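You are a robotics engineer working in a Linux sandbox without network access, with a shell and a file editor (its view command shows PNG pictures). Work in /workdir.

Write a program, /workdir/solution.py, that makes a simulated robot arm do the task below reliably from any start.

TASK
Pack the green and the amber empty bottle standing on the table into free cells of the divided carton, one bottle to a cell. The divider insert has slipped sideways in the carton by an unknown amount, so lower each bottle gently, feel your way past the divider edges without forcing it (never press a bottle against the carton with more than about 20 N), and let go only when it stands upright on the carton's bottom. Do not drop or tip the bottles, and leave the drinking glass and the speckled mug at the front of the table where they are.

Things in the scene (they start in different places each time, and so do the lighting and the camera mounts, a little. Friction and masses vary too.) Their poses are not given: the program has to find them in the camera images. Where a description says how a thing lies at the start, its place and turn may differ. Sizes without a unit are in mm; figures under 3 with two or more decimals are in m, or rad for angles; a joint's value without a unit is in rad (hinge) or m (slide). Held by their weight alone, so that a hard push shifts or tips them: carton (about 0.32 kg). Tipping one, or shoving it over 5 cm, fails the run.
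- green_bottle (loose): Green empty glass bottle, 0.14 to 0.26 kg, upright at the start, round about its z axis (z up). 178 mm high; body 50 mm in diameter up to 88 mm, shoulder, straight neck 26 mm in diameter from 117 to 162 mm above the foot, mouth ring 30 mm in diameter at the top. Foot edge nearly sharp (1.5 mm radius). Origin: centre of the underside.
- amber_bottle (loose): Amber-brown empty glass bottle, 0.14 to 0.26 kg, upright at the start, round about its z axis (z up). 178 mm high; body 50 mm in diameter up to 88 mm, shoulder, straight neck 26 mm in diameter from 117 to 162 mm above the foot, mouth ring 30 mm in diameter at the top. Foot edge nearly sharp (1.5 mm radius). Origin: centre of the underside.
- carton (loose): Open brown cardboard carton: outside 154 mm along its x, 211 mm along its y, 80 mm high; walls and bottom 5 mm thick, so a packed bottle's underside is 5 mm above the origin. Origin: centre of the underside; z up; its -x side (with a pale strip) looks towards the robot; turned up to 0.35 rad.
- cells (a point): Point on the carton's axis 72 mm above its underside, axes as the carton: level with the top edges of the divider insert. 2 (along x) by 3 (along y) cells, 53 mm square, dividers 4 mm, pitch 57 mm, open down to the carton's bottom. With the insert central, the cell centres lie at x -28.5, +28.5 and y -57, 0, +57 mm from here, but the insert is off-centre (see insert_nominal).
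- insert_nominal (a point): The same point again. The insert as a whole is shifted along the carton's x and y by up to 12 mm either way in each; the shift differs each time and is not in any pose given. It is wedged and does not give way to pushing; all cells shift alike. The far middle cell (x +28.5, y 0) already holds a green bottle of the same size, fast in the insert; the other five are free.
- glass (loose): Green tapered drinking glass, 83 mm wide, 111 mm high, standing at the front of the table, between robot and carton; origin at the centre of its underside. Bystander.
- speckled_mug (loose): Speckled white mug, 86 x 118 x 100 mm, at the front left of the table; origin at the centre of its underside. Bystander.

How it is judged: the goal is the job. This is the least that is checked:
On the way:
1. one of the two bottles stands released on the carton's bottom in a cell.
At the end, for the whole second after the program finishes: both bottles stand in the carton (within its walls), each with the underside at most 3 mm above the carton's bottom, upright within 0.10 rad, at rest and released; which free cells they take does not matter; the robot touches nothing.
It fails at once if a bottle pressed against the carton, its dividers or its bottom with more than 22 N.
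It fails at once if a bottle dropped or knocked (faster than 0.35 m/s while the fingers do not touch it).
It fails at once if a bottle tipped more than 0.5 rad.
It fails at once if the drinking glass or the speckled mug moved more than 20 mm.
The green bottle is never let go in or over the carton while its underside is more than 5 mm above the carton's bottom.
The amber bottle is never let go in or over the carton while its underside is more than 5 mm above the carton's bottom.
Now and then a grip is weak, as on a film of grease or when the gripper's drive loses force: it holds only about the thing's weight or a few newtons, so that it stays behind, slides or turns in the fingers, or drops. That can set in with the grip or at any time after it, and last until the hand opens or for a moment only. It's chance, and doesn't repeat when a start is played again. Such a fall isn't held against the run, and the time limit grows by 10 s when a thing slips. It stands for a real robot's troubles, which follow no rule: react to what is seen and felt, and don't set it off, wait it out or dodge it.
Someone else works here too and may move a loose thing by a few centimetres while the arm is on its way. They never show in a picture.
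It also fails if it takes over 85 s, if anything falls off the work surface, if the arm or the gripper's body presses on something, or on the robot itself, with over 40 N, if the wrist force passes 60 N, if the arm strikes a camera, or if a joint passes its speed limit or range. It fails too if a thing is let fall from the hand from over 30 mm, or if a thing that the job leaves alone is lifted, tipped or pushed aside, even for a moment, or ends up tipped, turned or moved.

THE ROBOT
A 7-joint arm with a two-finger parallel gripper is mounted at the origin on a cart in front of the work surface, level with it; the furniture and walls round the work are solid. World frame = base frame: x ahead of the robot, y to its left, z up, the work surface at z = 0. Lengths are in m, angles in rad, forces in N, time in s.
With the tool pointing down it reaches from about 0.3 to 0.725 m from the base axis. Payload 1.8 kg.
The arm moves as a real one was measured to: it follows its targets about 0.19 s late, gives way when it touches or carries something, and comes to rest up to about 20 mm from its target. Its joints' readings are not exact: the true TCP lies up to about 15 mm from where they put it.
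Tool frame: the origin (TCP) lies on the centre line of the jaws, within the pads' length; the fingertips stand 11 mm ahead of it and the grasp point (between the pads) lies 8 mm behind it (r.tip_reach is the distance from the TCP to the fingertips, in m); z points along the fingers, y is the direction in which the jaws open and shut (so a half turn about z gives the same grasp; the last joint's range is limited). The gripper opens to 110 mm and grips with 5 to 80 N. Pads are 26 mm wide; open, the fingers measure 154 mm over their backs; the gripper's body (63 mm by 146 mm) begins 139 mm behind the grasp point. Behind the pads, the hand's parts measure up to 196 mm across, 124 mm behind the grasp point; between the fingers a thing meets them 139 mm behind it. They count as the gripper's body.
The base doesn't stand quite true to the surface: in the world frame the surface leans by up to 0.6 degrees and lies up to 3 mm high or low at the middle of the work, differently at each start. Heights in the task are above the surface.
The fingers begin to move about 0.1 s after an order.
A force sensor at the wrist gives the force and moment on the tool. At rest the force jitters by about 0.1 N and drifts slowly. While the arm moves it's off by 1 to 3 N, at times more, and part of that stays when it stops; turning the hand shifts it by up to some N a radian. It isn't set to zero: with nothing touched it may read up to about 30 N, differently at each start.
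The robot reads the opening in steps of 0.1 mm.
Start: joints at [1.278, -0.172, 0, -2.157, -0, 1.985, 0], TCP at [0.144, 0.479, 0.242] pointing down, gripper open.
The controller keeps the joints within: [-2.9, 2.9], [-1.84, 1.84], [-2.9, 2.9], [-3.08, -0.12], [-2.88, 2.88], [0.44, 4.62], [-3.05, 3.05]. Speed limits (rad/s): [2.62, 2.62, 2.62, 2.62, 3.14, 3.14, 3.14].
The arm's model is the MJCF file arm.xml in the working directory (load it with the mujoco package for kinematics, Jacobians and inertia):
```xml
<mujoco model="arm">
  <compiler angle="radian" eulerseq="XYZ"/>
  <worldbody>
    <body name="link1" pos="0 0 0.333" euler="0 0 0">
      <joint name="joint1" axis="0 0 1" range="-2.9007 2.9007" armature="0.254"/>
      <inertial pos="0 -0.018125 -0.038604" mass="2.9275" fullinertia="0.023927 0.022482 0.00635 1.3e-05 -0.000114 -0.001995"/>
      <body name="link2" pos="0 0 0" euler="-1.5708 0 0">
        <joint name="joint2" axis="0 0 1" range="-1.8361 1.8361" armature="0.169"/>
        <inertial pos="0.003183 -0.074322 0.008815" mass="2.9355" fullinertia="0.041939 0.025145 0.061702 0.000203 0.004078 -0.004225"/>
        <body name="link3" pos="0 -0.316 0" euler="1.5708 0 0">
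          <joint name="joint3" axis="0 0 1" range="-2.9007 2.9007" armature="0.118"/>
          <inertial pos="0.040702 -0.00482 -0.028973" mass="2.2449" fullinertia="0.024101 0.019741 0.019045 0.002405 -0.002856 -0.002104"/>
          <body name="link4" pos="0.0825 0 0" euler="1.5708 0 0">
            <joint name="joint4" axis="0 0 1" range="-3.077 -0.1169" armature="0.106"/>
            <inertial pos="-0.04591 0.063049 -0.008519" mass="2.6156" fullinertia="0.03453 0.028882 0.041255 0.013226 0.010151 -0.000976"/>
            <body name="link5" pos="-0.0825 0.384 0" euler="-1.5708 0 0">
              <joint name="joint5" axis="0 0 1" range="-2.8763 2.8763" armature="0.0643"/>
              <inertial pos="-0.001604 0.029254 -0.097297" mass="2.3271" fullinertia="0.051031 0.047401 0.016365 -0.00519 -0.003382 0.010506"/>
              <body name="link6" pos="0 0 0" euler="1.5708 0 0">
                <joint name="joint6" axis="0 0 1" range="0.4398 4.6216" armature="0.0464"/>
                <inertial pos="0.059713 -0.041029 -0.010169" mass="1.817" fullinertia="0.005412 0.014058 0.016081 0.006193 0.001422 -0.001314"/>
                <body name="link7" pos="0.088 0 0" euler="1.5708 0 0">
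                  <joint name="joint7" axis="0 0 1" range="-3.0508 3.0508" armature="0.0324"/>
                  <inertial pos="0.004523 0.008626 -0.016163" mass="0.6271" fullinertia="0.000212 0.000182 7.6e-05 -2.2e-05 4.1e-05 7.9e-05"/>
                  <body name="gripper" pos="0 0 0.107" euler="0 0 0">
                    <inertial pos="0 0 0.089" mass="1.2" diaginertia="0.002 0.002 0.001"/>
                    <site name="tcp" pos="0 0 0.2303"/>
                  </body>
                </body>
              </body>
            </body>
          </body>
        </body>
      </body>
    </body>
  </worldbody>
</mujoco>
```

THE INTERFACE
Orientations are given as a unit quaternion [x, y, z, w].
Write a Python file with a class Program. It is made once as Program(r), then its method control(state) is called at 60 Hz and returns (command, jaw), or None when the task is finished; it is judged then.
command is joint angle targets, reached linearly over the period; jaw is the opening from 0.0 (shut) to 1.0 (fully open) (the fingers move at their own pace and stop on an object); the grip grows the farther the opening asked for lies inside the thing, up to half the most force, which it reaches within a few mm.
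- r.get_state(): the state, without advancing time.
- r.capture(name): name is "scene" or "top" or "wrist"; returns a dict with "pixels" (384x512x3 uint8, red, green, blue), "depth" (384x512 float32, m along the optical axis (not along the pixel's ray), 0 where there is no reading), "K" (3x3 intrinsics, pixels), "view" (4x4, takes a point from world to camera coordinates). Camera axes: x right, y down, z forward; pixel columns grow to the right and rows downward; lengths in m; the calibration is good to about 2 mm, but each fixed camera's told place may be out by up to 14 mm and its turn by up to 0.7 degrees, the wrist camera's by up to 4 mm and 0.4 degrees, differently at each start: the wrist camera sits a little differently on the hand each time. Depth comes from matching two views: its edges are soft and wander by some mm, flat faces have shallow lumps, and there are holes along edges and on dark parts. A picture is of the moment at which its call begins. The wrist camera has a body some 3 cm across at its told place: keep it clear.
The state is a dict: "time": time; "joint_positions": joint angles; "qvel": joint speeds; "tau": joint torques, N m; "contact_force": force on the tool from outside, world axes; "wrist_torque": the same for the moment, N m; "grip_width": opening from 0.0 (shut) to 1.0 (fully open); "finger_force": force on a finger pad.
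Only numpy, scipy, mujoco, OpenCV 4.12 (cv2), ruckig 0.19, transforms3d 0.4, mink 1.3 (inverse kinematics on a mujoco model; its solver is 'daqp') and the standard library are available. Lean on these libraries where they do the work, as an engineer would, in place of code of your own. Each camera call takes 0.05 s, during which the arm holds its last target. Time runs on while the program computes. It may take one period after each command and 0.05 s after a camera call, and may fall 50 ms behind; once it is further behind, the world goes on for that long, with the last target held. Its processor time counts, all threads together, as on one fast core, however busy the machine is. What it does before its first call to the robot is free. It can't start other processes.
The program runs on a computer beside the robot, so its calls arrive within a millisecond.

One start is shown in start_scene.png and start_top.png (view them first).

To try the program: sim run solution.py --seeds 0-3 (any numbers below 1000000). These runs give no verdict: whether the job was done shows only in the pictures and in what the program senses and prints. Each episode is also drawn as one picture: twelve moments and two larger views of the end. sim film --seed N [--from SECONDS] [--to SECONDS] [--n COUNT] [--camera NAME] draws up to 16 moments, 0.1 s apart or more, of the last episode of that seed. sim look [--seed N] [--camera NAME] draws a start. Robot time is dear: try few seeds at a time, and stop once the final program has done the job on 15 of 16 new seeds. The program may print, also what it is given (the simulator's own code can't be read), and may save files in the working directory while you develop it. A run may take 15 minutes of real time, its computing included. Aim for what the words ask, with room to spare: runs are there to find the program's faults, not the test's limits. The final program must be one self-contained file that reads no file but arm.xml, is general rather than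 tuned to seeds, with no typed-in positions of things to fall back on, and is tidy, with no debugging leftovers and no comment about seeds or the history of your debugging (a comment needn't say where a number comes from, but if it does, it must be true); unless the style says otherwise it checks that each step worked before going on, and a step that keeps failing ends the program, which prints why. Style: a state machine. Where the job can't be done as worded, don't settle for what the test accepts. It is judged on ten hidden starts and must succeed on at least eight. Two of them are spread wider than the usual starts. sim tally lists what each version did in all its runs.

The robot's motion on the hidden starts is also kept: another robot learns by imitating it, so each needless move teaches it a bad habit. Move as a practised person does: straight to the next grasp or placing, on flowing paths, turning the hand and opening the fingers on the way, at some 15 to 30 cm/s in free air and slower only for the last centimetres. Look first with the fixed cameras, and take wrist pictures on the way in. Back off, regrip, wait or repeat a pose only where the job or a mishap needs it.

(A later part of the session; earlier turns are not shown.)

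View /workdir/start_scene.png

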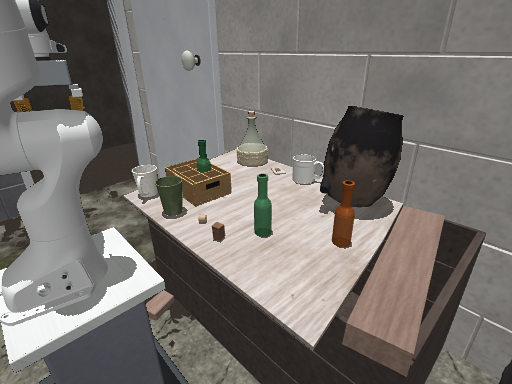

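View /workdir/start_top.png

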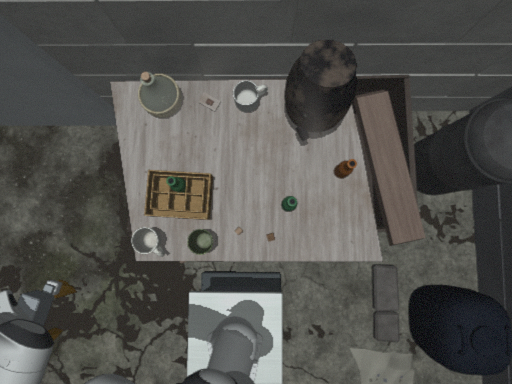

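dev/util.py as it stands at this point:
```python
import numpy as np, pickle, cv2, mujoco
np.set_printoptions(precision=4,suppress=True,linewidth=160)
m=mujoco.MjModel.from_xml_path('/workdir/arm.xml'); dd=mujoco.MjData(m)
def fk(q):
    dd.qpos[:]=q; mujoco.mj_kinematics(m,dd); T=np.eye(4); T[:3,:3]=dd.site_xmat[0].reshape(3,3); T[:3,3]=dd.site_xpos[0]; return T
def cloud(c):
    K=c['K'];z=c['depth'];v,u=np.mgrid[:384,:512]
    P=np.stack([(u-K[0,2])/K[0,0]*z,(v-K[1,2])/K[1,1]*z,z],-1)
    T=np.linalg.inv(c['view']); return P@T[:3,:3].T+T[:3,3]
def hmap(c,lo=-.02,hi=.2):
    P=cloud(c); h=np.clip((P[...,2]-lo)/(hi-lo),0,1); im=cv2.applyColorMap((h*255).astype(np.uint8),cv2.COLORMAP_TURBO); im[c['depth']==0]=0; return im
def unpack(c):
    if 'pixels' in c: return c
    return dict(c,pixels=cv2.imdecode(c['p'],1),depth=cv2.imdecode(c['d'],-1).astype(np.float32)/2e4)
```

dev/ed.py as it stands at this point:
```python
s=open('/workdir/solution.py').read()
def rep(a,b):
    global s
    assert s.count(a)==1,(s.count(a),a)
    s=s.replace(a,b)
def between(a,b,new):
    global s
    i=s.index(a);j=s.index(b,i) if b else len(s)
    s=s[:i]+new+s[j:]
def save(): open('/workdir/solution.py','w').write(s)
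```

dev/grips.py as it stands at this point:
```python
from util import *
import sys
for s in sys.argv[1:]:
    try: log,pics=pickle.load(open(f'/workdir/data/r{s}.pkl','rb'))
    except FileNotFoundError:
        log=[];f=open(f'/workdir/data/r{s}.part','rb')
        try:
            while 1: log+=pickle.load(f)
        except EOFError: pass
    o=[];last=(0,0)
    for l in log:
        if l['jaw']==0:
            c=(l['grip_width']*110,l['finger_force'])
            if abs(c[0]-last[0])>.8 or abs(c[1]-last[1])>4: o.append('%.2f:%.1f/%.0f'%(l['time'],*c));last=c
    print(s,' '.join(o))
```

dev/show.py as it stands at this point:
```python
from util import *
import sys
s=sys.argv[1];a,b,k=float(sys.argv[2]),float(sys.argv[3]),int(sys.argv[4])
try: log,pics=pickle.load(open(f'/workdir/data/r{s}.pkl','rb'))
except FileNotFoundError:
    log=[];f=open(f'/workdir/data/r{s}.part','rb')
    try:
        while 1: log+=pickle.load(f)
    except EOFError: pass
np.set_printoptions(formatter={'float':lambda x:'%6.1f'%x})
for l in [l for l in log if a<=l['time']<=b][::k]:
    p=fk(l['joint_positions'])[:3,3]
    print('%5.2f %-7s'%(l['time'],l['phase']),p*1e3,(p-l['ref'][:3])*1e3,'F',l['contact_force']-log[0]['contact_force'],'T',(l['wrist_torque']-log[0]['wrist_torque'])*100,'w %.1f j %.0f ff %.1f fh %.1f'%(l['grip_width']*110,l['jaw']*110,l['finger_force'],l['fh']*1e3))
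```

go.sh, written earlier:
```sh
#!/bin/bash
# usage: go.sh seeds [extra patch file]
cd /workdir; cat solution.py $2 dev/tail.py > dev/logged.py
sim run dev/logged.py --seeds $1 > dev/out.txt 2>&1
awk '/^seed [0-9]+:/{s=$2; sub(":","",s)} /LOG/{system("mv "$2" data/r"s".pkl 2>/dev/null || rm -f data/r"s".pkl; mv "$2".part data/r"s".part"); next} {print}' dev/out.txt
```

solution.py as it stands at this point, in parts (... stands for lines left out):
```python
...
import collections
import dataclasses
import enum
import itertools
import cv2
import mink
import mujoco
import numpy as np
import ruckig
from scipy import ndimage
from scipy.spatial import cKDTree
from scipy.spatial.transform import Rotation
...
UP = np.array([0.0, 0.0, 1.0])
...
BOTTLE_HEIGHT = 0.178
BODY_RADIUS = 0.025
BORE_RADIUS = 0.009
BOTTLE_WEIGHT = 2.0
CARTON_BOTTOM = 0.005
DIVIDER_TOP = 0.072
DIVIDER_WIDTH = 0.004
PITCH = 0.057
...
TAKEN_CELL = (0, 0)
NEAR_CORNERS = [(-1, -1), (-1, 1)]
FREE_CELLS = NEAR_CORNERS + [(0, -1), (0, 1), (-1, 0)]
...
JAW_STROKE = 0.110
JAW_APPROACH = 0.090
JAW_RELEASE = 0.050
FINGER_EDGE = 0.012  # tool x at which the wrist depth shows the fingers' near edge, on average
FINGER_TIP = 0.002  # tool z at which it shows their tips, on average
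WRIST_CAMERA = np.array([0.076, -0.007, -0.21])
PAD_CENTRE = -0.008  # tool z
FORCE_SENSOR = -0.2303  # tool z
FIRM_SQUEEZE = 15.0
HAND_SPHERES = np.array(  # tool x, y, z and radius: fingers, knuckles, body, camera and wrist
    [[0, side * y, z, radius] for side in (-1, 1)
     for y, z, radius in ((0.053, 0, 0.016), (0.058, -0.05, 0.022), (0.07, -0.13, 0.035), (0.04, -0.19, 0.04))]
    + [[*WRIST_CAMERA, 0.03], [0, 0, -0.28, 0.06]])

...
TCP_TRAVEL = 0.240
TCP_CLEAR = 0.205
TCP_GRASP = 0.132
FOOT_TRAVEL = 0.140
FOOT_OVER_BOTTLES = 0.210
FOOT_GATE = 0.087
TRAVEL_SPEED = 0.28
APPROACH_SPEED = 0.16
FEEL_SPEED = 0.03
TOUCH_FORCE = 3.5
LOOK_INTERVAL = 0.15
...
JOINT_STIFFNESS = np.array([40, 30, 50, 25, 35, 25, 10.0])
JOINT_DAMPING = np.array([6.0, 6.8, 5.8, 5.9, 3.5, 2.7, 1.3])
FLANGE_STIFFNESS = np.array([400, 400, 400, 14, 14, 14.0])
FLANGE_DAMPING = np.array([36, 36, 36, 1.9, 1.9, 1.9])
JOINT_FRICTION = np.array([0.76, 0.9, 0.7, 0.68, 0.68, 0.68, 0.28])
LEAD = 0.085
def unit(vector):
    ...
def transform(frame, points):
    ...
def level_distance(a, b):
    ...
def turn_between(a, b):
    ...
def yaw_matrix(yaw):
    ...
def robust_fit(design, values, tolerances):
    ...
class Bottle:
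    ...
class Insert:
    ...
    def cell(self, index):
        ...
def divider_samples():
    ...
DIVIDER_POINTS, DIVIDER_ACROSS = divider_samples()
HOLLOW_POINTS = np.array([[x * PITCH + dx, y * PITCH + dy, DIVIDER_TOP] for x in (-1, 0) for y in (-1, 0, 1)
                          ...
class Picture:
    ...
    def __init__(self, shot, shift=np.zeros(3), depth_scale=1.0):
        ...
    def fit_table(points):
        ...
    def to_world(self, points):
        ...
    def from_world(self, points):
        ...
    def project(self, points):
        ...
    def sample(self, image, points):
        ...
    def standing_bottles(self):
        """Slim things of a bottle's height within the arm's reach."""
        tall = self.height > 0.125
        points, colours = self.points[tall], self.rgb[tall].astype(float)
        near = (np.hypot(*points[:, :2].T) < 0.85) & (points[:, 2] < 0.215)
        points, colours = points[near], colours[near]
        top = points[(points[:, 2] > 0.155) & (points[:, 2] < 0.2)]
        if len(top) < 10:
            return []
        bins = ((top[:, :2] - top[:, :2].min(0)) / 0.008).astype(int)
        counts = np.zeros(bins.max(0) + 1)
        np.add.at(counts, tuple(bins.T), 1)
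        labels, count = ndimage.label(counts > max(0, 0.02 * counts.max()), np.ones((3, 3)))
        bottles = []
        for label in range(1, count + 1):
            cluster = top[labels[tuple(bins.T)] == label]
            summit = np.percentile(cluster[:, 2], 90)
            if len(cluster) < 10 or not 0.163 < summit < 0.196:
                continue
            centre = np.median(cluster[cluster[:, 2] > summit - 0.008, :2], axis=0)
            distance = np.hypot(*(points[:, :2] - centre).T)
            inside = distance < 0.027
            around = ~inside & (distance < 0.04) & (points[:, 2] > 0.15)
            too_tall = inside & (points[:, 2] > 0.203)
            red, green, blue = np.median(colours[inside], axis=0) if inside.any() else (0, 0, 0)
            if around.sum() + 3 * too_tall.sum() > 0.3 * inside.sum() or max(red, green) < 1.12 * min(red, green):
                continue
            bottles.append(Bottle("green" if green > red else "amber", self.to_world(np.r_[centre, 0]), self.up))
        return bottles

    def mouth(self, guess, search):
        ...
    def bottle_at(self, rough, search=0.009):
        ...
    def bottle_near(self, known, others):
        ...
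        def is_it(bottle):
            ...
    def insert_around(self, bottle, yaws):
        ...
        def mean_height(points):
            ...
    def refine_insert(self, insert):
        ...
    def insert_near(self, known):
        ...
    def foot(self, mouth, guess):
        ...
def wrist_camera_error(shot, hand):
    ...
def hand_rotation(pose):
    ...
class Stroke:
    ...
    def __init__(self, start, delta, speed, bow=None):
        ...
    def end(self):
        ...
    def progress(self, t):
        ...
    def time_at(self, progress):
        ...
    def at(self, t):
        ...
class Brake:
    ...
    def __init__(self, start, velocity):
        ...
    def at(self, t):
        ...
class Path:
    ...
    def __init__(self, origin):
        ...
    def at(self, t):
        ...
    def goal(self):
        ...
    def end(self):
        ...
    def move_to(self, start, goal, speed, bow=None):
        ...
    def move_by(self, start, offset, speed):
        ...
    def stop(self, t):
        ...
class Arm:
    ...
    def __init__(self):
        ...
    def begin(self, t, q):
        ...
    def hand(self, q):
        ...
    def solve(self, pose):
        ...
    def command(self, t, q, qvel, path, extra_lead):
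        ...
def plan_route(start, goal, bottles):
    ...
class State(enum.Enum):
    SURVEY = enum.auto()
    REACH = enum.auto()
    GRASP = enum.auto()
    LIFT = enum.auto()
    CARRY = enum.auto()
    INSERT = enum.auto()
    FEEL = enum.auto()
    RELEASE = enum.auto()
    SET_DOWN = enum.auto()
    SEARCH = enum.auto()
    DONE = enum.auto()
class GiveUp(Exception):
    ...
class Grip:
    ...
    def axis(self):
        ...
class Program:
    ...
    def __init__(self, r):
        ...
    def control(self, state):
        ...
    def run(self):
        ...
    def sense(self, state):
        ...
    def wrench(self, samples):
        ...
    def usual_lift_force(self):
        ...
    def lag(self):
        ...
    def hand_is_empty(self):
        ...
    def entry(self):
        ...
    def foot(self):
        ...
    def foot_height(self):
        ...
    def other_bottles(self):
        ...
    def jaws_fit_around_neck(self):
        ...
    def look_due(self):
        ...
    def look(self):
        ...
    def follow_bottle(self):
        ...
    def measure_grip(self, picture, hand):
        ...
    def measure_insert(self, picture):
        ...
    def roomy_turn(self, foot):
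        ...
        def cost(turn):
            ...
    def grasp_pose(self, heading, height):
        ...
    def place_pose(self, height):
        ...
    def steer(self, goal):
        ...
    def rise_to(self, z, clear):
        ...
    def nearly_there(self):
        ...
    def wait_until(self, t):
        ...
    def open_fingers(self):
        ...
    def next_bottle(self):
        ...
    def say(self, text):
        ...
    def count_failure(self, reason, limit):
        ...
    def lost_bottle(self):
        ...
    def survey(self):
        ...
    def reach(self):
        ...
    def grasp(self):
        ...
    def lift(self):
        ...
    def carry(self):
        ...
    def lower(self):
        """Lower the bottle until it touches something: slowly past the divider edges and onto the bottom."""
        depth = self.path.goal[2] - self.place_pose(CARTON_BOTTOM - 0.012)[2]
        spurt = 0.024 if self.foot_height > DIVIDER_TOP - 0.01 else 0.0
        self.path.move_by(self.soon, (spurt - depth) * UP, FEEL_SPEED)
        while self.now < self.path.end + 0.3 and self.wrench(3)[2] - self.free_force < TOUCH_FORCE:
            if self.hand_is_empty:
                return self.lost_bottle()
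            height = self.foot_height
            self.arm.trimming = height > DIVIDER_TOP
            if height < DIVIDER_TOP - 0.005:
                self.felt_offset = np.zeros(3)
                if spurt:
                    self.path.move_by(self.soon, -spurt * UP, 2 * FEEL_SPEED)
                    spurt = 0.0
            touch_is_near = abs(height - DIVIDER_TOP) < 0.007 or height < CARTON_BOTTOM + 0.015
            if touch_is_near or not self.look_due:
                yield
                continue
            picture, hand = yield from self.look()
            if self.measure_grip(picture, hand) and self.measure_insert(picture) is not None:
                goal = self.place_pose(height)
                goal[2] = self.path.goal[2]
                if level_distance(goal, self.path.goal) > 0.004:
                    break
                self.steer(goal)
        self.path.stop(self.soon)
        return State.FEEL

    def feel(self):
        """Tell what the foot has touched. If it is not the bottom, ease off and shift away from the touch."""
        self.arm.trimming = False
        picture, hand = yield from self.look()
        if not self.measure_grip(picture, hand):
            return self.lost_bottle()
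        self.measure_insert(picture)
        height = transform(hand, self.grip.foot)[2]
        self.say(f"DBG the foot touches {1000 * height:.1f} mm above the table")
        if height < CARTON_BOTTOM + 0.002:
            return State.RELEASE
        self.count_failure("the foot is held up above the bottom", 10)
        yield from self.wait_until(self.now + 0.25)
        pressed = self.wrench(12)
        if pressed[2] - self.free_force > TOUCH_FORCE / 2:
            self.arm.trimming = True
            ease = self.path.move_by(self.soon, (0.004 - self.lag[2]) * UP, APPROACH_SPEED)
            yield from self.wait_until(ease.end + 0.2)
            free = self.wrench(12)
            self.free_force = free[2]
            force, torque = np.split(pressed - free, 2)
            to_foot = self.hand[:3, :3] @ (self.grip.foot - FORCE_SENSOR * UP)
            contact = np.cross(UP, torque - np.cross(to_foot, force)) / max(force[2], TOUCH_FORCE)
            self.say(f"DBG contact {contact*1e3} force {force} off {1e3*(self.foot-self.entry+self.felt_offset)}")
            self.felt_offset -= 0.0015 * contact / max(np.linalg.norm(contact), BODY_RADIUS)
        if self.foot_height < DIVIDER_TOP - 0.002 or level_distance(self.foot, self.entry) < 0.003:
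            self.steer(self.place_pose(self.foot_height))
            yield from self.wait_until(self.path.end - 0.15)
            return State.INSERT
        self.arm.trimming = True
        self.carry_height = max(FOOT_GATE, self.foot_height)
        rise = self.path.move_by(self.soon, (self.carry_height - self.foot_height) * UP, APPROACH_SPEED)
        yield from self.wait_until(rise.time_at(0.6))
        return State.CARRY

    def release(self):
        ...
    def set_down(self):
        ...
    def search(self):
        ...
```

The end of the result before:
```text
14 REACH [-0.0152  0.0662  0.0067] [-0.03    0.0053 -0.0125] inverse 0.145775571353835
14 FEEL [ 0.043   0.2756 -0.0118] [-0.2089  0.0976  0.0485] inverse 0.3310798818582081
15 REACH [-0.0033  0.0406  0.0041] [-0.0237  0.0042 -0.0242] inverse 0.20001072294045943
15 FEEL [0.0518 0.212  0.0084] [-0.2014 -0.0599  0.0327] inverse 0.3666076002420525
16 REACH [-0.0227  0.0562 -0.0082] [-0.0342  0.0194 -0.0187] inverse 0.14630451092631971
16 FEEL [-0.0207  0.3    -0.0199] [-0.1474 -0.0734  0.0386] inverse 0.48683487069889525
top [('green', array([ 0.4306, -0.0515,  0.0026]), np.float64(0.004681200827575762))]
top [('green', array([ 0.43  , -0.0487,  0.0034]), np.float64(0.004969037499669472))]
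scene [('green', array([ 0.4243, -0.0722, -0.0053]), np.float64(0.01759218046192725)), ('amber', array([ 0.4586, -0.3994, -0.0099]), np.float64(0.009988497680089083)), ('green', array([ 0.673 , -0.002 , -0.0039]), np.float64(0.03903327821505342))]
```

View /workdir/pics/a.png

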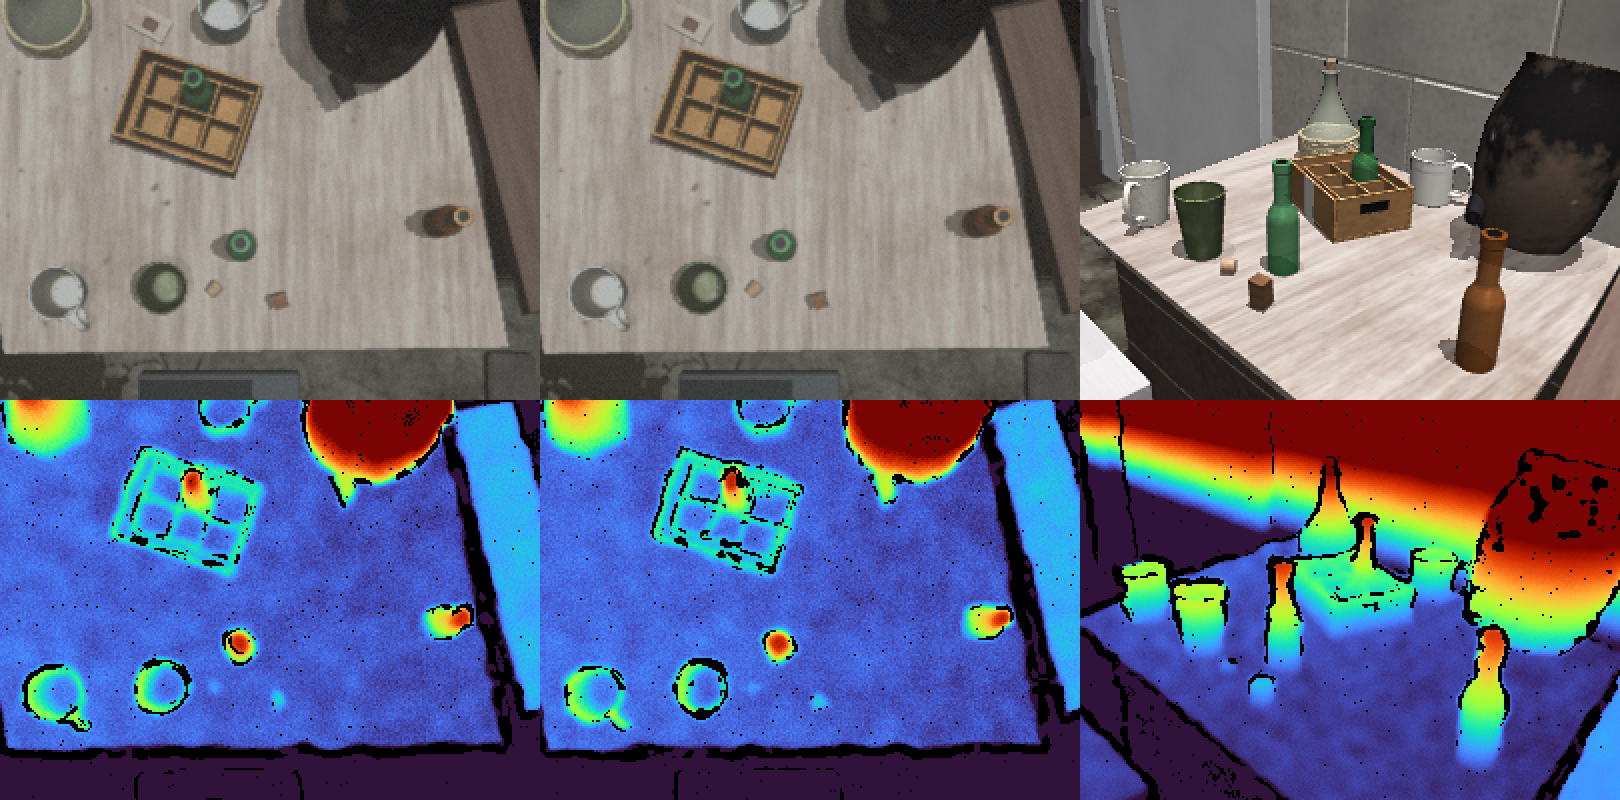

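```bash
cd /workdir/dev; cat > t6.py <<'E'
from util import *
import sys,glob,types
src=open('/workdir/solution.py').read()
import re
src=re.sub(r"(            if around.sum)",r"            print('     ',centre.round(2),len(cluster),round(summit,3),inside.sum(),around.sum(),too_tall.sum(),np.array([red,green,blue]).round()) if V else 0\n\1",src)
S=types.ModuleType('m');sys.modules['m']=S;exec(src,S.__dict__)
for f in sorted(glob.glob('/workdir/data/[rs]*.pkl')):
    d=pickle.load(open(f,'rb'))
    for n,c in([(n,d[n]) for n in('top','scene')] if isinstance(d,dict) else [(p['name'],unpack(p['shot'])) for p in d[1] if p['name']!='wrist' and p['phase']=='SURVEY']):
        S.V=0;P=S.Picture(c);b=P.standing_bottles()
        if sorted(x.colour for x in b)!=['amber','green','green'] or 'r3.' in f or 'r6.' in f: print(f,n,len(b));S.V=1;P.standing_bottles()
E
python3 t6.py
```

```text
/workdir/data/r15.pkl top 1
      [ 0.43 -0.05] 48 0.176 73 0 0 [ 88. 113.  93.]
      [ 0.46 -0.38] 46 0.178 87 0 0 [88. 79. 78.]
      [0.67 0.02] 42 0.18 85 0 0 [71. 75. 69.]
/workdir/data/r15.pkl top 1
      [ 0.43 -0.05] 49 0.177 92 0 0 [ 85. 108.  88.]
      [ 0.46 -0.38] 42 0.179 89 0 0 [85. 77. 76.]
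      [0.67 0.02] 39 0.178 61 0 0 [69. 74. 66.]
/workdir/data/r3.pkl top 2
      [ 0.5  -0.19] 29 0.172 61 0 0 [ 77. 102.  86.]
      [ 0.51 -0.38] 35 0.176 73 0 0 [71. 60. 59.]
      [ 0.65 -0.01] 36 0.177 62 0 0 [60. 68. 62.]
/workdir/data/r3.pkl top 3
      [ 0.5  -0.19] 36 0.173 59 0 0 [78. 99. 86.]
      [ 0.51 -0.38] 25 0.172 45 0 0 [73. 64. 61.]
      [ 0.64 -0.01] 43 0.18 85 0 0 [60. 68. 62.]
      [ 0.72 -0.23] 372 0.196 196 63 37 [42. 38. 36.]
/workdir/data/r6.pkl top 3
      [ 0.41 -0.11] 35 0.177 64 0 0 [ 84. 106.  88.]
      [ 0.5 -0.2] 24 0.173 47 0 0 [97. 77. 66.]
      [0.62 0.17] 52 0.179 86 0 0 [59. 69. 58.]
      [0.81 0.26] 31 0.181 125 0 0 [87. 89. 84.]
```

```bash
cd /workdir/dev; cat > edit5.py <<'E'
from ed import *
rep('tall = self.height > 0.125','tall = self.height > 0.095')
between('            red, green, blue = np.median','        return bottles','''            slim = around.sum() + 3 * too_tall.sum() < 0.3 * (inside & (points[:, 2] > 0.125)).sum()
            if not slim or np.linalg.norm(centre) > 0.79:
                continue
            red, green, _ = colours[inside].T
            if np.mean(green > 1.12 * red) > 0.12:
                bottles.append(Bottle("green", self.to_world(np.r_[centre, 0]), self.up))
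            elif np.mean(red > 1.25 * green) > 0.12:
                bottles.append(Bottle("amber", self.to_world(np.r_[centre, 0]), self.up))
''')
rep('FORCE_SENSOR = -0.2303  # tool z','TORQUE_ORIGIN = -0.3373  # tool z of the last link\'s origin')
rep('FORCE_SENSOR * UP','TORQUE_ORIGIN * UP')
rep('self.felt_offset -= 0.0015 *','self.felt_offset -= 0.002 *')
save()
E
python3 edit5.py; cat > t6.py <<'E'
from util import *
import sys,glob,types,re
src=open('/workdir/solution.py').read()
src=src.replace('            if np.mean(green >','            LOG.append((np.mean(green > 1.12 * red),np.mean(red > 1.25 * green)))\n            if np.mean(green >')
S=types.ModuleType('m');sys.modules['m']=S;exec(src,S.__dict__)
for f in sorted(glob.glob('/workdir/data/[rs]*.pkl')):
    d=pickle.load(open(f,'rb'))
    for n,c in([(n,d[n]) for n in('top','scene')] if isinstance(d,dict) else [(p['name'],unpack(p['shot'])) for p in d[1] if p['name']!='wrist' and p['phase']=='SURVEY']):
        S.LOG=[];P=S.Picture(c);b=P.standing_bottles();print(f[14:],n,sorted(x.colour for x in b)==['amber','green','green'],np.round(S.LOG,2).tolist(),[round(P.insert_around(x,np.arange(-.7,.71,.02)).score*1e3) for x in b if x.colour=='green'])
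E
python3 t6.py; ./go.sh 15-17 dev/inj_edge.py | grep -v -E 'drawn|printed|SURVEY|GRASP|LIFT|FEEL|INSERT|held up above the bottom$'
```

```text
r0.pkl top True [[0.0, 0.83], [0.91, 0.0], [0.94, 0.0]] [5, 33]
r1.pkl top True [[0.91, 0.0], [0.02, 0.86], [0.94, 0.0]] [4, 41]
r10.pkl top True [[0.0, 0.84], [0.74, 0.0], [0.87, 0.0]] [4, 38]
r11.pkl top True [[0.02, 0.86], [0.97, 0.0], [0.95, 0.0]] [13, 40]
r12.pkl top True [[0.89, 0.0], [0.9, 0.0], [0.0, 0.81]] [5, 43]
r13.pkl top True [[0.0, 0.67], [0.87, 0.0], [0.88, 0.0]] [4, 37]
r14.pkl top True [[0.0, 0.85], [0.92, 0.0], [0.9, 0.0]] [7, 41]
r15.pkl top True [[0.77, 0.0], [0.0, 0.32], [0.77, 0.0]] [5, 43]
r15.pkl top True [[0.79, 0.0], [0.0, 0.31], [0.68, 0.0]] [5, 39]
r15.pkl scene True [[1.0, 0.0], [0.01, 0.97], [1.0, 0.0]] [18, 39]
r16.pkl top True [[0.92, 0.0], [0.95, 0.0], [0.01, 0.88]] [4, 40]
r2.pkl top True [[0.92, 0.0], [0.01, 0.85], [0.85, 0.0]] [-17, 34]
r3.pkl top True [[0.85, 0.0], [0.01, 0.86], [0.89, 0.0]] [4, 42]
r3.pkl top True [[0.83, 0.0], [0.0, 0.84], [0.9, 0.0]] [2, 44]
r4.pkl top True [[0.92, 0.0], [0.0, 0.84], [0.94, 0.0]] [10, 37]
r5.pkl top True [[0.9, 0.0], [0.0, 0.78], [0.88, 0.0]] [3, 42]
r6.pkl top True [[0.83, 0.0], [0.0, 0.69], [0.85, 0.0]] [5, 41]
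r7.pkl top True [[0.88, 0.0], [0.01, 0.85], [0.9, 0.0]] [3, 40]
r8.pkl top True [[0.0, 0.85], [0.89, 0.0], [0.89, 0.01]] [4, 38]
r9.pkl top True [[0.0, 0.84], [0.9, 0.0], [0.89, 0.0]] [4, 47]
s0.pkl top True [[0.0, 0.83], [0.92, 0.0], [0.94, 0.0]] [6, 33]
s0.pkl scene True [[0.0, 0.99], [0.97, 0.0], [0.99, 0.0]] [21, 39]
s1.pkl top True [[0.91, 0.0], [0.0, 0.85], [0.91, 0.0]] [4, 42]
s1.pkl scene True [[0.99, 0.0], [0.01, 0.99], [0.99, 0.0]] [11, 41]
s2.pkl top True [[0.94, 0.0], [0.0, 0.86], [0.94, 0.0]] [-19, 32]
s2.pkl scene True [[0.95, 0.0], [0.0, 1.0], [1.0, 0.0]] [8, 40]
s3.pkl top True [[0.8, 0.0], [0.01, 0.85], [0.89, 0.0]] [3, 41]
s3.pkl scene True [[0.03, 0.95], [1.0, 0.0], [1.0, 0.0]] [14, 41]
s4.pkl top True [[0.92, 0.0], [0.01, 0.84], [0.93, 0.0]] [7, 42]
s4.pkl scene True [[0.97, 0.0], [0.0, 0.99], [0.99, 0.0]] [9, 38]
s5.pkl top True [[0.9, 0.0], [0.0, 0.79], [0.88, 0.0]] [4, 42]
s5.pkl scene True [[0.79, 0.01], [0.02, 0.91], [1.0, 0.0]] [9, 41]
s6.pkl top True [[0.83, 0.0], [0.0, 0.69], [0.84, 0.0]] [4, 42]
s6.pkl scene True [[0.97, 0.0], [0.0, 0.98], [1.0, 0.0]] [18, 38]
s7.pkl top True [[0.88, 0.0], [0.01, 0.85], [0.9, 0.0]] [5, 43]
s7.pkl scene True [[1.0, 0.0], [0.0, 0.98], [1.0, 0.0]] [13, 41]
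seed 15: ran (23.89 s, 0.36 s of it while the program computed)
  peaks (forces smoothed over 0.04 s; joint_speed as a share of its limit): {'wrist_N': 4.43, 'joint_speed': 0.36}
      0.12 s  REACH
    BIAS [-1.04831051  3.1566002   0.        ]
      4.58 s  CARRY
      8.65 s  DBG the foot touches 5.4 mm above the table
      8.65 s  RELEASE
      9.25 s  the green bottle stands in its cell
      9.25 s  DBG [0.6 0.4 0.5]
      9.25 s  REACH
    BIAS [0.91243441 5.84428119 0.        ]
     13.42 s  CARRY
     16.32 s  DBG the foot touches 71.5 mm above the table
     17.30 s  DBG contact [13.40279146 22.5107334  -0.        ] force [-0.81152479 -0.6585588   5.82099794] off [-1.10821967 -0.55809877  1.80034731]
     17.88 s  DBG the foot touches 71.6 mm above the table
     18.87 s  DBG contact [ 6.07795176 29.39053686 -0.        ] force [-0.74251618 -0.37625526  5.37114657] off [-2.66370814 -1.04300474  2.07211565]
     20.92 s  DBG the foot touches 5.0 mm above the table
     20.92 s  RELEASE
     21.52 s  the amber bottle stands in its cell
     21.52 s  DBG [-0.1 -0.9  0.1]
     21.52 s  both bottles are packed
seed 16: ran (27.65 s, 0.48 s of it while the program computed)
  peaks (forces smoothed over 0.04 s; joint_speed as a share of its limit): {'wrist_N': 5.07, 'joint_speed': 0.3}; upsets: ['green_bottle was moved 20 mm at 2.5 s']
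      0.12 s  REACH
    BIAS [ 5.09094592 -0.74127144  0.        ]
      4.90 s  CARRY
      8.03 s  DBG the foot touches 71.2 mm above the table
      9.03 s  DBG contact [20.97354141 10.72138407 -0.        ] force [-1.34480263 -0.37313116  6.35149546] off [-0.00830383 -0.04124319  1.47627613]
      9.63 s  DBG the foot touches 71.0 mm above the table
     10.62 s  DBG contact [20.33633649 10.08002829 -0.        ] force [-1.16770768 -0.44163885  5.77117681] off [-2.48953883 -1.01872708  1.52218206]
     12.62 s  DBG the foot touches 5.1 mm above the table
     12.62 s  RELEASE
     13.22 s  the green bottle stands in its cell
     13.22 s  DBG [1.9 0.4 0.2]
     13.22 s  REACH
    BIAS [-5.40951663  1.84468666  0.        ]
     17.43 s  CARRY
     20.57 s  DBG the foot touches 71.0 mm above the table
     21.55 s  DBG contact [-33.71147133   6.88976474   0.        ] force [ 0.27128074 -0.81907837  5.66765811] off [-2.79014357 -1.4671674   0.64093426]
     21.95 s  CARRY
     24.55 s  DBG the foot touches 5.1 mm above the table
     24.55 s  RELEASE
     25.15 s  the amber bottle stands in its cell
     25.15 s  DBG [2.2 0.5 0.2]
     25.15 s  both bottles are packed
seed 17: ran (28.7 s, 0.58 s of it while the program computed)
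  peaks (forces smoothed over 0.04 s; joint_speed as a share of its limit): {'wrist_N': 4.19, 'joint_speed': 0.29}
      0.23 s  REACH
    BIAS [2.08586982 3.12812329 0.        ]
      5.25 s  CARRY
      8.23 s  DBG the foot touches 70.3 mm above the table
     10.28 s  DBG the foot touches 5.0 mm above the table
     10.28 s  RELEASE
     10.88 s  the green bottle stands in its cell
     10.88 s  DBG [1.4 0.2 0.2]
     10.88 s  REACH
    BIAS [4.83185718 1.15772498 0.        ]
     15.00 s  CARRY
     17.93 s  DBG the foot touches 71.0 mm above the table
     18.92 s  DBG contact [ 7.83088381 17.69802256 -0.        ] force [-1.14177024 -0.44931252  6.04562183] off [-0.12097277 -0.4547263   1.38807771]
     19.48 s  DBG the foot touches 70.9 mm above the table
     20.47 s  DBG contact [14.24271458  5.9355929  -0.        ] force [-1.15853591 -0.02263027  5.60803005] off [-1.25453413 -1.54780476  1.48223996]
     21.03 s  DBG the foot touches 70.8 mm above the table
     22.02 s  DBG contact [ 6.10204962 16.26559675 -0.        ] force [-1.04379869 -0.4140703   5.37746192] off [-1.92688239 -2.55696265  1.62340434]
     22.60 s  DBG the foot touches 70.5 mm above the table
     23.58 s  DBG contact [23.50806966  5.32498573 -0.        ] force [-1.21696834 -0.30918754  5.42214957] off [-1.98639503 -4.28280117  1.07109967]
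     25.62 s  DBG the foot touches 5.1 mm above the table
     25.62 s  RELEASE
     26.22 s  the amber bottle stands in its cell
     26.22 s  DBG [1.4 0.4 0.1]
     26.22 s  both bottles are packed
3 run
```

```bash
cd /workdir/dev; cat > edit6.py <<'E'
from ed import *
rep('''            if height < DIVIDER_TOP - 0.005:
                self.felt_offset = np.zeros(3)
                if spurt:
                    self.path.move_by(self.soon, -spurt * UP, 2 * FEEL_SPEED)
                    spurt = 0.0
''','''            if spurt and height < DIVIDER_TOP - 0.005:
                self.path.move_by(self.soon, -spurt * UP, 2 * FEEL_SPEED)
                spurt = 0.0
''')
save()
E
python3 edit6.py
mk(){ cat > inj_drop.py <<E

_P0 = Program
class Program(_P0):
    """test: loosen the jaw once per bottle"""
    until = -1; done = (); t0 = 0; ph = ''
    def control(s, st):
        out = super().control(st)
        if out is None: return None
        if s.phase != s.ph: s.ph, s.t0 = s.phase, s.now
        n = len(s.filled)
        if n < 3 and n not in s.done and s.grip:
            phase, delay, dur = ($1)[n - 1]
            if s.phase == phase and s.now > s.t0 + delay: s.done += (n,); s.until = s.now + dur; s.say('inject at foot %.0f' % (s.foot_height * 1e3))
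        return (out[0], .0305 / .11) if s.now < s.until and out[1] == 0 else out
E
}
mk "('LIFT',.1,.5),('INSERT',1.0,.4)"; ./go.sh 18 dev/inj_drop.py | grep -v -E 'drawn|printed|SURVEY|DBG'
mk "('LIFT',.35,.4),('CARRY',.5,.4)"; ./go.sh 19 dev/inj_drop.py | grep -v -E 'printed|SURVEY|DBG'
mk "('CARRY',.6,.08),('INSERT',.0,.4)"; ./go.sh 20 dev/inj_drop.py | grep -v -E 'printed|SURVEY|DBG'
```

```text
seed 18: ran (24.32 s, 0.46 s of it while the program computed)
  peaks (forces smoothed over 0.04 s; joint_speed as a share of its limit): {'wrist_N': 6.98, 'joint_speed': 0.33}; upsets: ['green_bottle was moved 35 mm at 3.8 s']
      0.12 s  REACH
      4.02 s  the bottle has moved
      4.02 s  REACH
      5.18 s  GRASP
      5.85 s  LIFT
      5.95 s  inject at foot 21
      6.07 s  the grip is weak
      6.07 s  SET_DOWN
      6.28 s  REACH
      6.50 s  GRASP
      7.13 s  LIFT
      7.77 s  CARRY
     10.53 s  INSERT
     12.70 s  FEEL
     12.77 s  RELEASE
     13.37 s  the green bottle stands in its cell
     13.37 s  REACH
     16.20 s  GRASP
     16.83 s  LIFT
     17.47 s  CARRY
     19.58 s  INSERT
     20.60 s  inject at foot 62
     21.18 s  FEEL
     21.25 s  RELEASE
     21.85 s  the amber bottle stands in its cell
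     21.85 s  both bottles are packed
1 run
seed 19: ran (21.47 s, 0.42 s of it while the program computed)
  peaks (forces smoothed over 0.04 s; joint_speed as a share of its limit): {'wrist_N': 4.24, 'joint_speed': 0.33}
      0.12 s  REACH
      3.58 s  GRASP
      4.22 s  LIFT
      4.58 s  inject at foot 21
      4.70 s  the grip is weak
      4.70 s  SET_DOWN
      5.00 s  SEARCH
      5.85 s  REACH
      6.08 s  GRASP
      6.75 s  LIFT
      7.38 s  CARRY
      9.68 s  INSERT
     11.83 s  FEEL
     11.90 s  RELEASE
     12.50 s  the green bottle stands in its cell
     12.50 s  REACH
     15.97 s  GRASP
     16.62 s  LIFT
     17.25 s  CARRY
     17.77 s  inject at foot 134
     18.33 s  the bottle slipped from the fingers
     18.33 s  SEARCH
     18.83 s  the bottle is not standing anywhere in view
     19.10 s  the bottle is not standing anywhere in view
     19.37 s  the bottle is not standing anywhere in view
     19.63 s  the bottle is not standing anywhere in view
     19.63 s  giving up in SEARCH: the bottle is not standing anywhere in view, 4 times
seed 19 drawn, picture: /workdir/pics/film_34_19.png
1 run
seed 20: ran (20.67 s, 0.33 s of it while the program computed)
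  peaks (forces smoothed over 0.04 s; joint_speed as a share of its limit): {'wrist_N': 4.45, 'joint_speed': 0.3}; upsets: ['green_bottle was moved 26 mm at 3.5 s']
      0.12 s  REACH
      3.95 s  GRASP
      4.58 s  LIFT
      4.80 s  the grip is weak
      4.80 s  SET_DOWN
      5.03 s  REACH
      5.23 s  GRASP
      5.90 s  LIFT
      6.53 s  CARRY
      7.13 s  inject at foot 144
      8.43 s  INSERT
     10.60 s  FEEL
     10.67 s  RELEASE
     11.27 s  the amber bottle stands in its cell
     11.27 s  REACH
     13.95 s  GRASP
     14.63 s  LIFT
     15.27 s  CARRY
     17.15 s  INSERT
     17.17 s  inject at foot 96
     17.73 s  the bottle slipped from the fingers
     17.73 s  SEARCH
     18.23 s  the green bottle stands in a cell
     18.23 s  both bottles are packed
seed 20 drawn, picture: /workdir/pics/film_35_20.png
1 run
```

View /workdir/pics/film_34_19.png

```bash
cd /workdir/dev; python3 grips.py 14 15 16 17 18 19 20; python3 show.py 20 4.5 6 2;  python3 show.py 18 20.4 21.5 3; cd ..; sim film --seed 19 --from 17.7 --to 19.2 --n 16
```

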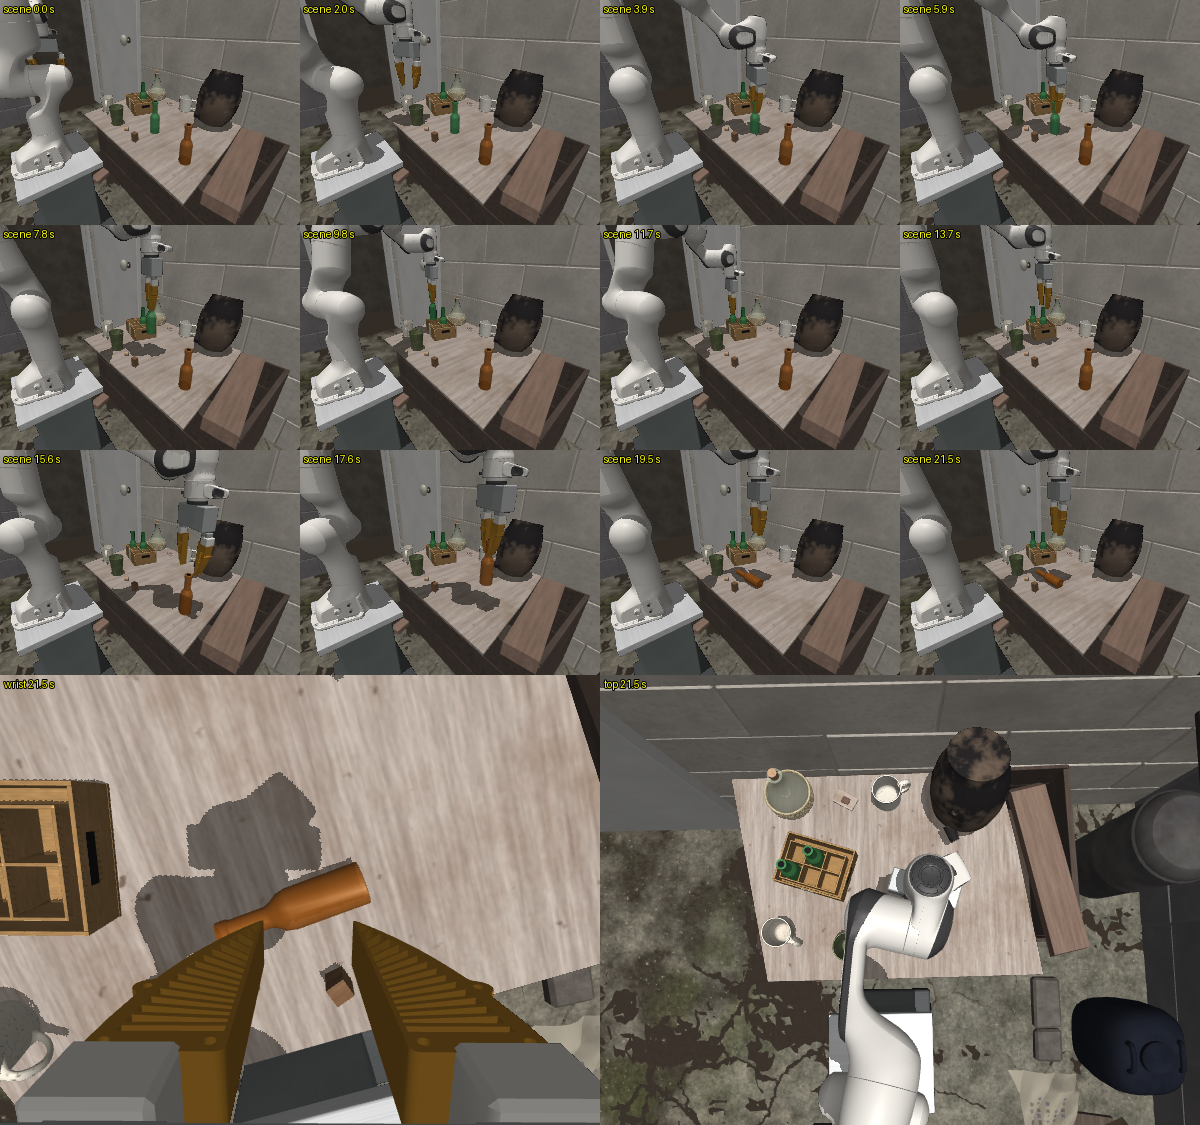

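```text
14 4.53:26.4/17 4.54:25.6/38 6.11:23.2/44 6.12:23.2/36 14.07:24.5/17 14.09:23.7/29 14.11:23.1/40
15 3.95:26.4/16 3.97:25.6/37 12.78:26.4/17 12.80:25.6/37
16 4.27:26.4/18 4.28:25.7/40 16.80:26.4/17 16.82:25.7/39
17 4.62:26.4/17 4.63:25.6/38 14.37:26.4/17 14.38:25.6/38
18 5.85:26.4/17 5.87:25.7/39 7.13:26.4/17 7.15:25.7/39 16.83:26.4/17 16.85:25.7/39 21.00:30.4/0 21.17:28.9/1 21.18:26.0/39
19 4.22:26.4/16 4.23:25.6/37 6.75:26.4/16 6.77:25.6/37 16.62:26.4/16 16.63:25.6/37 18.17:30.4/0
20 4.58:26.4/16 4.60:25.6/37 4.77:23.4/31 4.78:24.2/18 4.80:24.6/14 5.92:23.7/30 5.93:23.1/39 7.25:24.8/10 7.27:26.4/2 7.28:27.7/0 7.30:28.5/0 7.35:25.2/30 7.37:24.1/40 14.63:24.5/17 14.65:23.7/29 14.67:23.1/40 17.57:30.4/0 17.68:28.9/0 17.70:25.7/0 17.72:21.4/0
 4.50 GRASP   [ 484.3 -241.9  139.9] [  -0.5   -0.5    0.6] F [   0.6   -0.2    0.2] T [   2.8   11.2   21.6] w 31.4 j 22 ff 0.0 fh 0.0
 4.53 GRASP   [ 484.3 -241.9  139.9] [  -0.5   -0.5    0.6] F [   0.6    0.2    0.4] T [   9.8   11.3   23.0] w 29.3 j 20 ff 0.1 fh 0.0
 4.57 GRASP   [ 484.3 -241.8  139.9] [  -0.4   -0.5    0.6] F [   0.7    0.2    0.2] T [  11.1    9.5   23.6] w 27.4 j 18 ff 2.5 fh 0.0
 4.60 LIFT    [ 484.4 -241.7  139.8] [  -0.4   -0.3    0.6] F [   0.6    0.2    0.2] T [  15.9   12.0   22.3] w 25.6 j 0 ff 37.5 fh 5.9
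 4.63 LIFT    [ 484.4 -241.5  139.8] [  -0.3   -0.2    0.6] F [   0.6    0.2    0.1] T [  13.3   12.0   22.6] w 25.6 j 0 ff 40.0 fh 5.9
 4.67 LIFT    [ 484.4 -241.5  139.8] [  -0.4   -0.2    0.5] F [   0.4    0.1    0.1] T [  11.6   14.9   23.3] w 25.6 j 0 ff 40.0 fh 5.9
 4.70 LIFT    [ 484.6 -241.5  139.9] [  -0.2   -0.2    0.6] F [   0.7   -0.0   -0.4] T [   8.9   12.0   23.2] w 25.6 j 0 ff 40.0 fh 5.9
 4.73 LIFT    [ 484.7 -241.6  139.9] [  -0.1   -0.2    0.5] F [   0.5   -0.3   -1.1] T [   1.8   14.9   22.4] w 25.6 j 0 ff 40.0 fh 6.0
 4.77 LIFT    [ 484.7 -241.6  140.0] [  -0.0   -0.3    0.2] F [   0.7   -0.0   -2.5] T [   7.7   12.0   23.2] w 23.4 j 0 ff 30.6 fh 6.1
 4.80 SET_DOWN [ 484.8 -241.6  140.2] [   0.0   -0.3   -4.1] F [   0.7   -0.1   -2.2] T [   2.6   12.1   22.7] w 24.6 j 0 ff 13.8 fh 6.3
 4.88 SET_DOWN [ 484.9 -241.7  143.2] [   0.1   -0.3   -3.8] F [   0.7   -0.1   -3.8] T [   2.3    9.4   22.3] w 25.0 j 50 ff 10.7 fh 0.0
 4.92 SET_DOWN [ 484.7 -241.7  145.6] [  -0.1   -0.3   -1.5] F [   0.3    0.1   -3.2] T [   5.3   13.8   21.8] w 25.2 j 50 ff 10.6 fh 0.0
 4.95 SET_DOWN [ 484.6 -241.7  148.1] [  -0.2   -0.3    1.0] F [   0.1    0.2   -0.3] T [   7.2   16.3   21.9] w 25.2 j 50 ff 10.6 fh 0.0
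 4.98 SET_DOWN [ 484.9 -241.8  149.9] [   0.1   -0.5    2.4] F [   1.0   -0.2    0.6] T [  -1.2    5.5   21.8] w 26.8 j 50 ff 1.7 fh 0.0
 5.02 SET_DOWN [ 485.0 -241.9  150.5] [   0.3   -0.6    3.0] F [   0.4   -0.1    1.4] T [   4.5   10.2   23.1] w 34.3 j 50 ff 0.0 fh 0.0
 5.05 REACH   [ 485.1 -241.9  150.2] [   0.3   -0.6    2.7] F [   0.8   -0.5    0.8] T [   0.2    2.3   23.0] w 42.2 j 50 ff 0.0 fh 0.0
 5.13 REACH   [ 484.3 -241.5  148.1] [  -0.5   -0.2    0.5] F [   0.6    0.0   -0.2] T [   4.0   13.2   23.1] w 48.7 j 90 ff 0.0 fh 0.0
 5.17 REACH   [ 483.9 -241.3  147.3] [  -0.9   -0.0   -0.3] F [   0.6    0.0   -0.3] T [   1.5   12.6   22.3] w 49.3 j 90 ff 0.0 fh 0.0
 5.20 REACH   [ 483.7 -241.3  146.7] [  -1.1    0.0   -0.8] F [   0.1   -0.2   -0.4] T [   5.9   15.5   23.8] w 49.7 j 90 ff 0.0 fh 0.0
 5.23 GRASP   [ 483.9 -241.3  146.4] [  -1.0   -0.0   -1.1] F [   0.3   -0.2    0.3] T [   3.8   13.9   22.5] w 49.8 j 44 ff 0.0 fh 0.0
 5.27 GRASP   [ 484.3 -241.5  146.1] [  -0.7   -0.1   -1.1] F [   0.3    0.0    0.4] T [   6.0   14.2   22.6] w 54.7 j 44 ff 0.0 fh 0.0
 5.35 GRASP   [ 485.6 -242.1  144.7] [  -0.2   -0.0   -0.6] F [   0.5   -0.6    0.8] T [   1.5    9.3   22.2] w 78.2 j 44 ff 0.0 fh 0.0
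 5.38 GRASP   [ 486.0 -242.3  143.6] [  -0.1    0.0   -0.6] F [   0.6   -0.5    0.2] T [   2.3    6.4   22.3] w 75.8 j 44 ff 0.0 fh 0.0
 5.42 GRASP   [ 486.1 -242.3  142.3] [  -0.0    0.1   -0.7] F [   0.1   -0.4    0.0] T [   2.2   11.3   22.4] w 67.7 j 44 ff 0.0 fh 0.0
 5.45 GRASP   [ 486.3 -242.4  141.0] [   0.1   -0.0   -0.8] F [   0.7   -0.3    0.0] T [   1.7    7.1   23.3] w 57.0 j 42 ff 0.0 fh 0.0
 5.48 GRASP   [ 486.4 -242.4  139.8] [   0.2   -0.0   -0.8] F [   0.3   -0.5   -0.2] T [   1.6    9.9   22.1] w 50.5 j 40 ff 0.0 fh 0.0
 5.52 GRASP   [ 486.5 -242.5  139.0] [   0.2   -0.1   -0.9] F [   0.5   -0.3   -0.4] T [   1.2    8.0   22.0] w 47.2 j 38 ff 0.0 fh 0.0
 5.55 GRASP   [ 486.3 -242.4  138.5] [   0.1    0.0   -0.9] F [   0.1   -0.2   -0.4] T [   3.1   13.7   21.5] w 45.2 j 36 ff 0.0 fh 0.0
 5.58 GRASP   [ 486.2 -242.3  138.4] [  -0.0    0.1   -0.8] F [   0.0    0.1   -0.2] T [   6.4   19.4   22.3] w 43.3 j 34 ff 0.0 fh 0.0
 5.62 GRASP   [ 486.3 -242.3  138.6] [   0.0    0.1   -0.5] F [   0.5   -0.3    0.3] T [   0.2    4.9   22.3] w 41.4 j 32 ff 0.0 fh 0.0
 5.65 GRASP   [ 486.3 -242.3  138.7] [   0.0    0.1   -0.4] F [   0.3   -0.2    0.4] T [   3.3   12.8   22.4] w 39.4 j 30 ff 0.0 fh 0.0
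 5.68 GRASP   [ 486.3 -242.3  138.9] [   0.1    0.1   -0.3] F [   0.4   -0.2    0.4] T [   4.2   11.2   23.2] w 37.4 j 28 ff 0.0 fh 0.0
 5.72 GRASP   [ 486.3 -242.3  138.9] [   0.1    0.1   -0.3] F [   0.5   -0.1    0.3] T [   1.1   10.0   21.9] w 35.4 j 26 ff 0.0 fh 0.0
 5.75 GRASP   [ 486.3 -242.3  138.9] [   0.1    0.1   -0.3] F [   0.5   -0.1    0.1] T [   1.8   11.1   22.9] w 33.3 j 24 ff 0.0 fh 0.0
 5.78 GRASP   [ 486.3 -242.3  138.9] [   0.1    0.0   -0.3] F [   0.4   -0.2    0.3] T [   1.8   11.0   22.6] w 31.4 j 22 ff 0.0 fh 0.0
 5.82 GRASP   [ 486.3 -242.3  138.9] [   0.1    0.1   -0.3] F [   0.4   -0.0   -0.1] T [   3.9   12.2   22.6] w 29.3 j 20 ff 0.0 fh 0.0
 5.85 GRASP   [ 486.3 -242.3  138.8] [   0.1    0.1   -0.3] F [   0.3    0.2    0.1] T [  12.6   11.6   21.9] w 27.4 j 18 ff 0.3 fh 0.0
 5.88 GRASP   [ 486.3 -242.3  138.8] [   0.1    0.1   -0.3] F [   0.4    0.1    0.3] T [  10.1   12.0   23.8] w 25.5 j 16 ff 7.0 fh 0.0
 5.92 LIFT    [ 486.3 -242.3  138.9] [   0.1    0.0   -0.3] F [   0.5   -0.1    0.1] T [   8.2    8.6   22.0] w 23.7 j 0 ff 30.0 fh 5.9
 5.95 LIFT    [ 486.3 -242.3  138.8] [   0.1    0.0   -0.3] F [   0.5   -0.1    0.3] T [   4.9   10.1   23.3] w 23.1 j 0 ff 39.3 fh 5.9
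 5.98 LIFT    [ 486.3 -242.3  138.9] [   0.1    0.1   -0.3] F [   0.4   -0.0    0.1] T [   6.1   10.6   22.2] w 23.1 j 0 ff 39.3 fh 5.9
20.40 INSERT  [ 524.7   93.5  207.3] [  -0.1   -0.4   -0.1] F [   0.5    0.4   -2.5] T [  12.5    0.5    9.1] w 25.6 j 0 ff 40.0 fh 68.0
20.45 INSERT  [ 524.7   93.5  205.8] [  -0.1   -0.3   -0.1] F [   0.4    0.1   -2.3] T [  11.5   -0.1    9.9] w 25.6 j 0 ff 40.0 fh 66.6
20.50 INSERT  [ 524.8   93.5  204.4] [  -0.0   -0.3    0.0] F [   0.2    0.2   -2.3] T [  10.6   -1.2    9.6] w 25.6 j 0 ff 40.0 fh 65.1
20.60 INSERT  [ 524.7   93.6  201.3] [  -0.1   -0.2    0.0] F [   0.3    0.1   -2.4] T [   9.4    1.7    9.6] w 25.6 j 30 ff 40.0 fh 62.2
20.65 INSERT  [ 524.7   93.7  199.4] [  -0.1   -0.2    0.3] F [   0.4    0.2   -2.9] T [  11.4   -3.0   10.3] w 25.6 j 30 ff 40.0 fh 60.3
20.70 INSERT  [ 524.7   93.7  196.9] [  -0.1   -0.1    0.7] F [   0.3    0.3   -1.4] T [   9.6    1.7    9.0] w 25.6 j 30 ff 40.0 fh 57.8
20.75 INSERT  [ 525.0   93.8  193.4] [   0.2   -0.1    1.0] F [   1.0    0.2    0.2] T [   5.0   -0.3    9.5] w 28.8 j 30 ff 0.0 fh 54.3
20.85 INSERT  [ 526.2   94.3  185.6] [   1.4    0.2    2.1] F [   0.7   -0.4    0.7] T [ -17.3   -8.0    9.5] w 30.3 j 30 ff 0.3 fh 37.8
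20.90 INSERT  [ 526.5   94.5  181.8] [   1.7    0.4    2.8] F [  -0.2    0.6    0.4] T [   8.2   -3.8   10.2] w 30.4 j 30 ff 0.0 fh 34.0
20.95 INSERT  [ 526.6   94.6  178.0] [   1.8    0.5    3.6] F [  -0.2    0.5    0.9] T [  20.5    1.0    9.6] w 30.4 j 30 ff 0.2 fh 30.2
21.00 INSERT  [ 526.8   94.8  174.0] [   1.8    0.6    3.8] F [  -0.5   -0.1   -0.1] T [  17.6   -0.6    9.4] w 30.4 j 0 ff 0.1 fh 1.2
21.10 INSERT  [ 527.4   94.9  166.7] [   1.8    0.6    3.4] F [   0.6    0.4   -0.7] T [  14.2   -1.3    9.2] w 30.4 j 0 ff 0.1 fh -2.2
21.15 INSERT  [ 527.4   94.9  164.1] [   1.7    0.7    3.0] F [   0.4    0.5   -0.6] T [  19.4    1.1    9.1] w 30.4 j 0 ff 0.0 fh -4.8
21.20 RELEASE [ 527.9   95.0  163.1] [   3.1    0.4    5.8] F [   0.8    0.1    3.5] T [   9.3    7.6   10.6] w 26.0 j 50 ff 40.0 fh 0.0
21.30 RELEASE [ 527.9   95.5  163.0] [   3.4    0.7    6.3] F [  -1.1   -0.2    8.6] T [ -10.6   43.7    9.5] w 26.0 j 50 ff 40.0 fh 0.0
21.35 RELEASE [ 527.8   95.7  163.0] [   3.4    0.9    6.6] F [  -0.9   -0.0    6.4] T [ -16.6   39.6    9.5] w 26.0 j 50 ff 40.0 fh 0.0
21.40 RELEASE [ 527.3   95.5  162.3] [   2.9    0.7    5.7] F [   0.8   -0.4    0.8] T [  12.3   -5.4   10.6] w 35.0 j 50 ff 0.0 fh 0.0
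21.45 RELEASE [ 525.9   95.2  160.7] [   1.5    0.4    3.4] F [   0.2   -0.6   -0.4] T [  12.6    4.9   10.0] w 44.8 j 50 ff 0.0 fh 0.0
21.50 RELEASE [ 524.7   95.0  159.5] [   0.3    0.2    1.0] F [  -0.1   -0.3   -0.7] T [   8.1    9.9    9.3] w 48.2 j 50 ff 0.0 fh 0.0
picture: /workdir/pics/part_1_19.png
```

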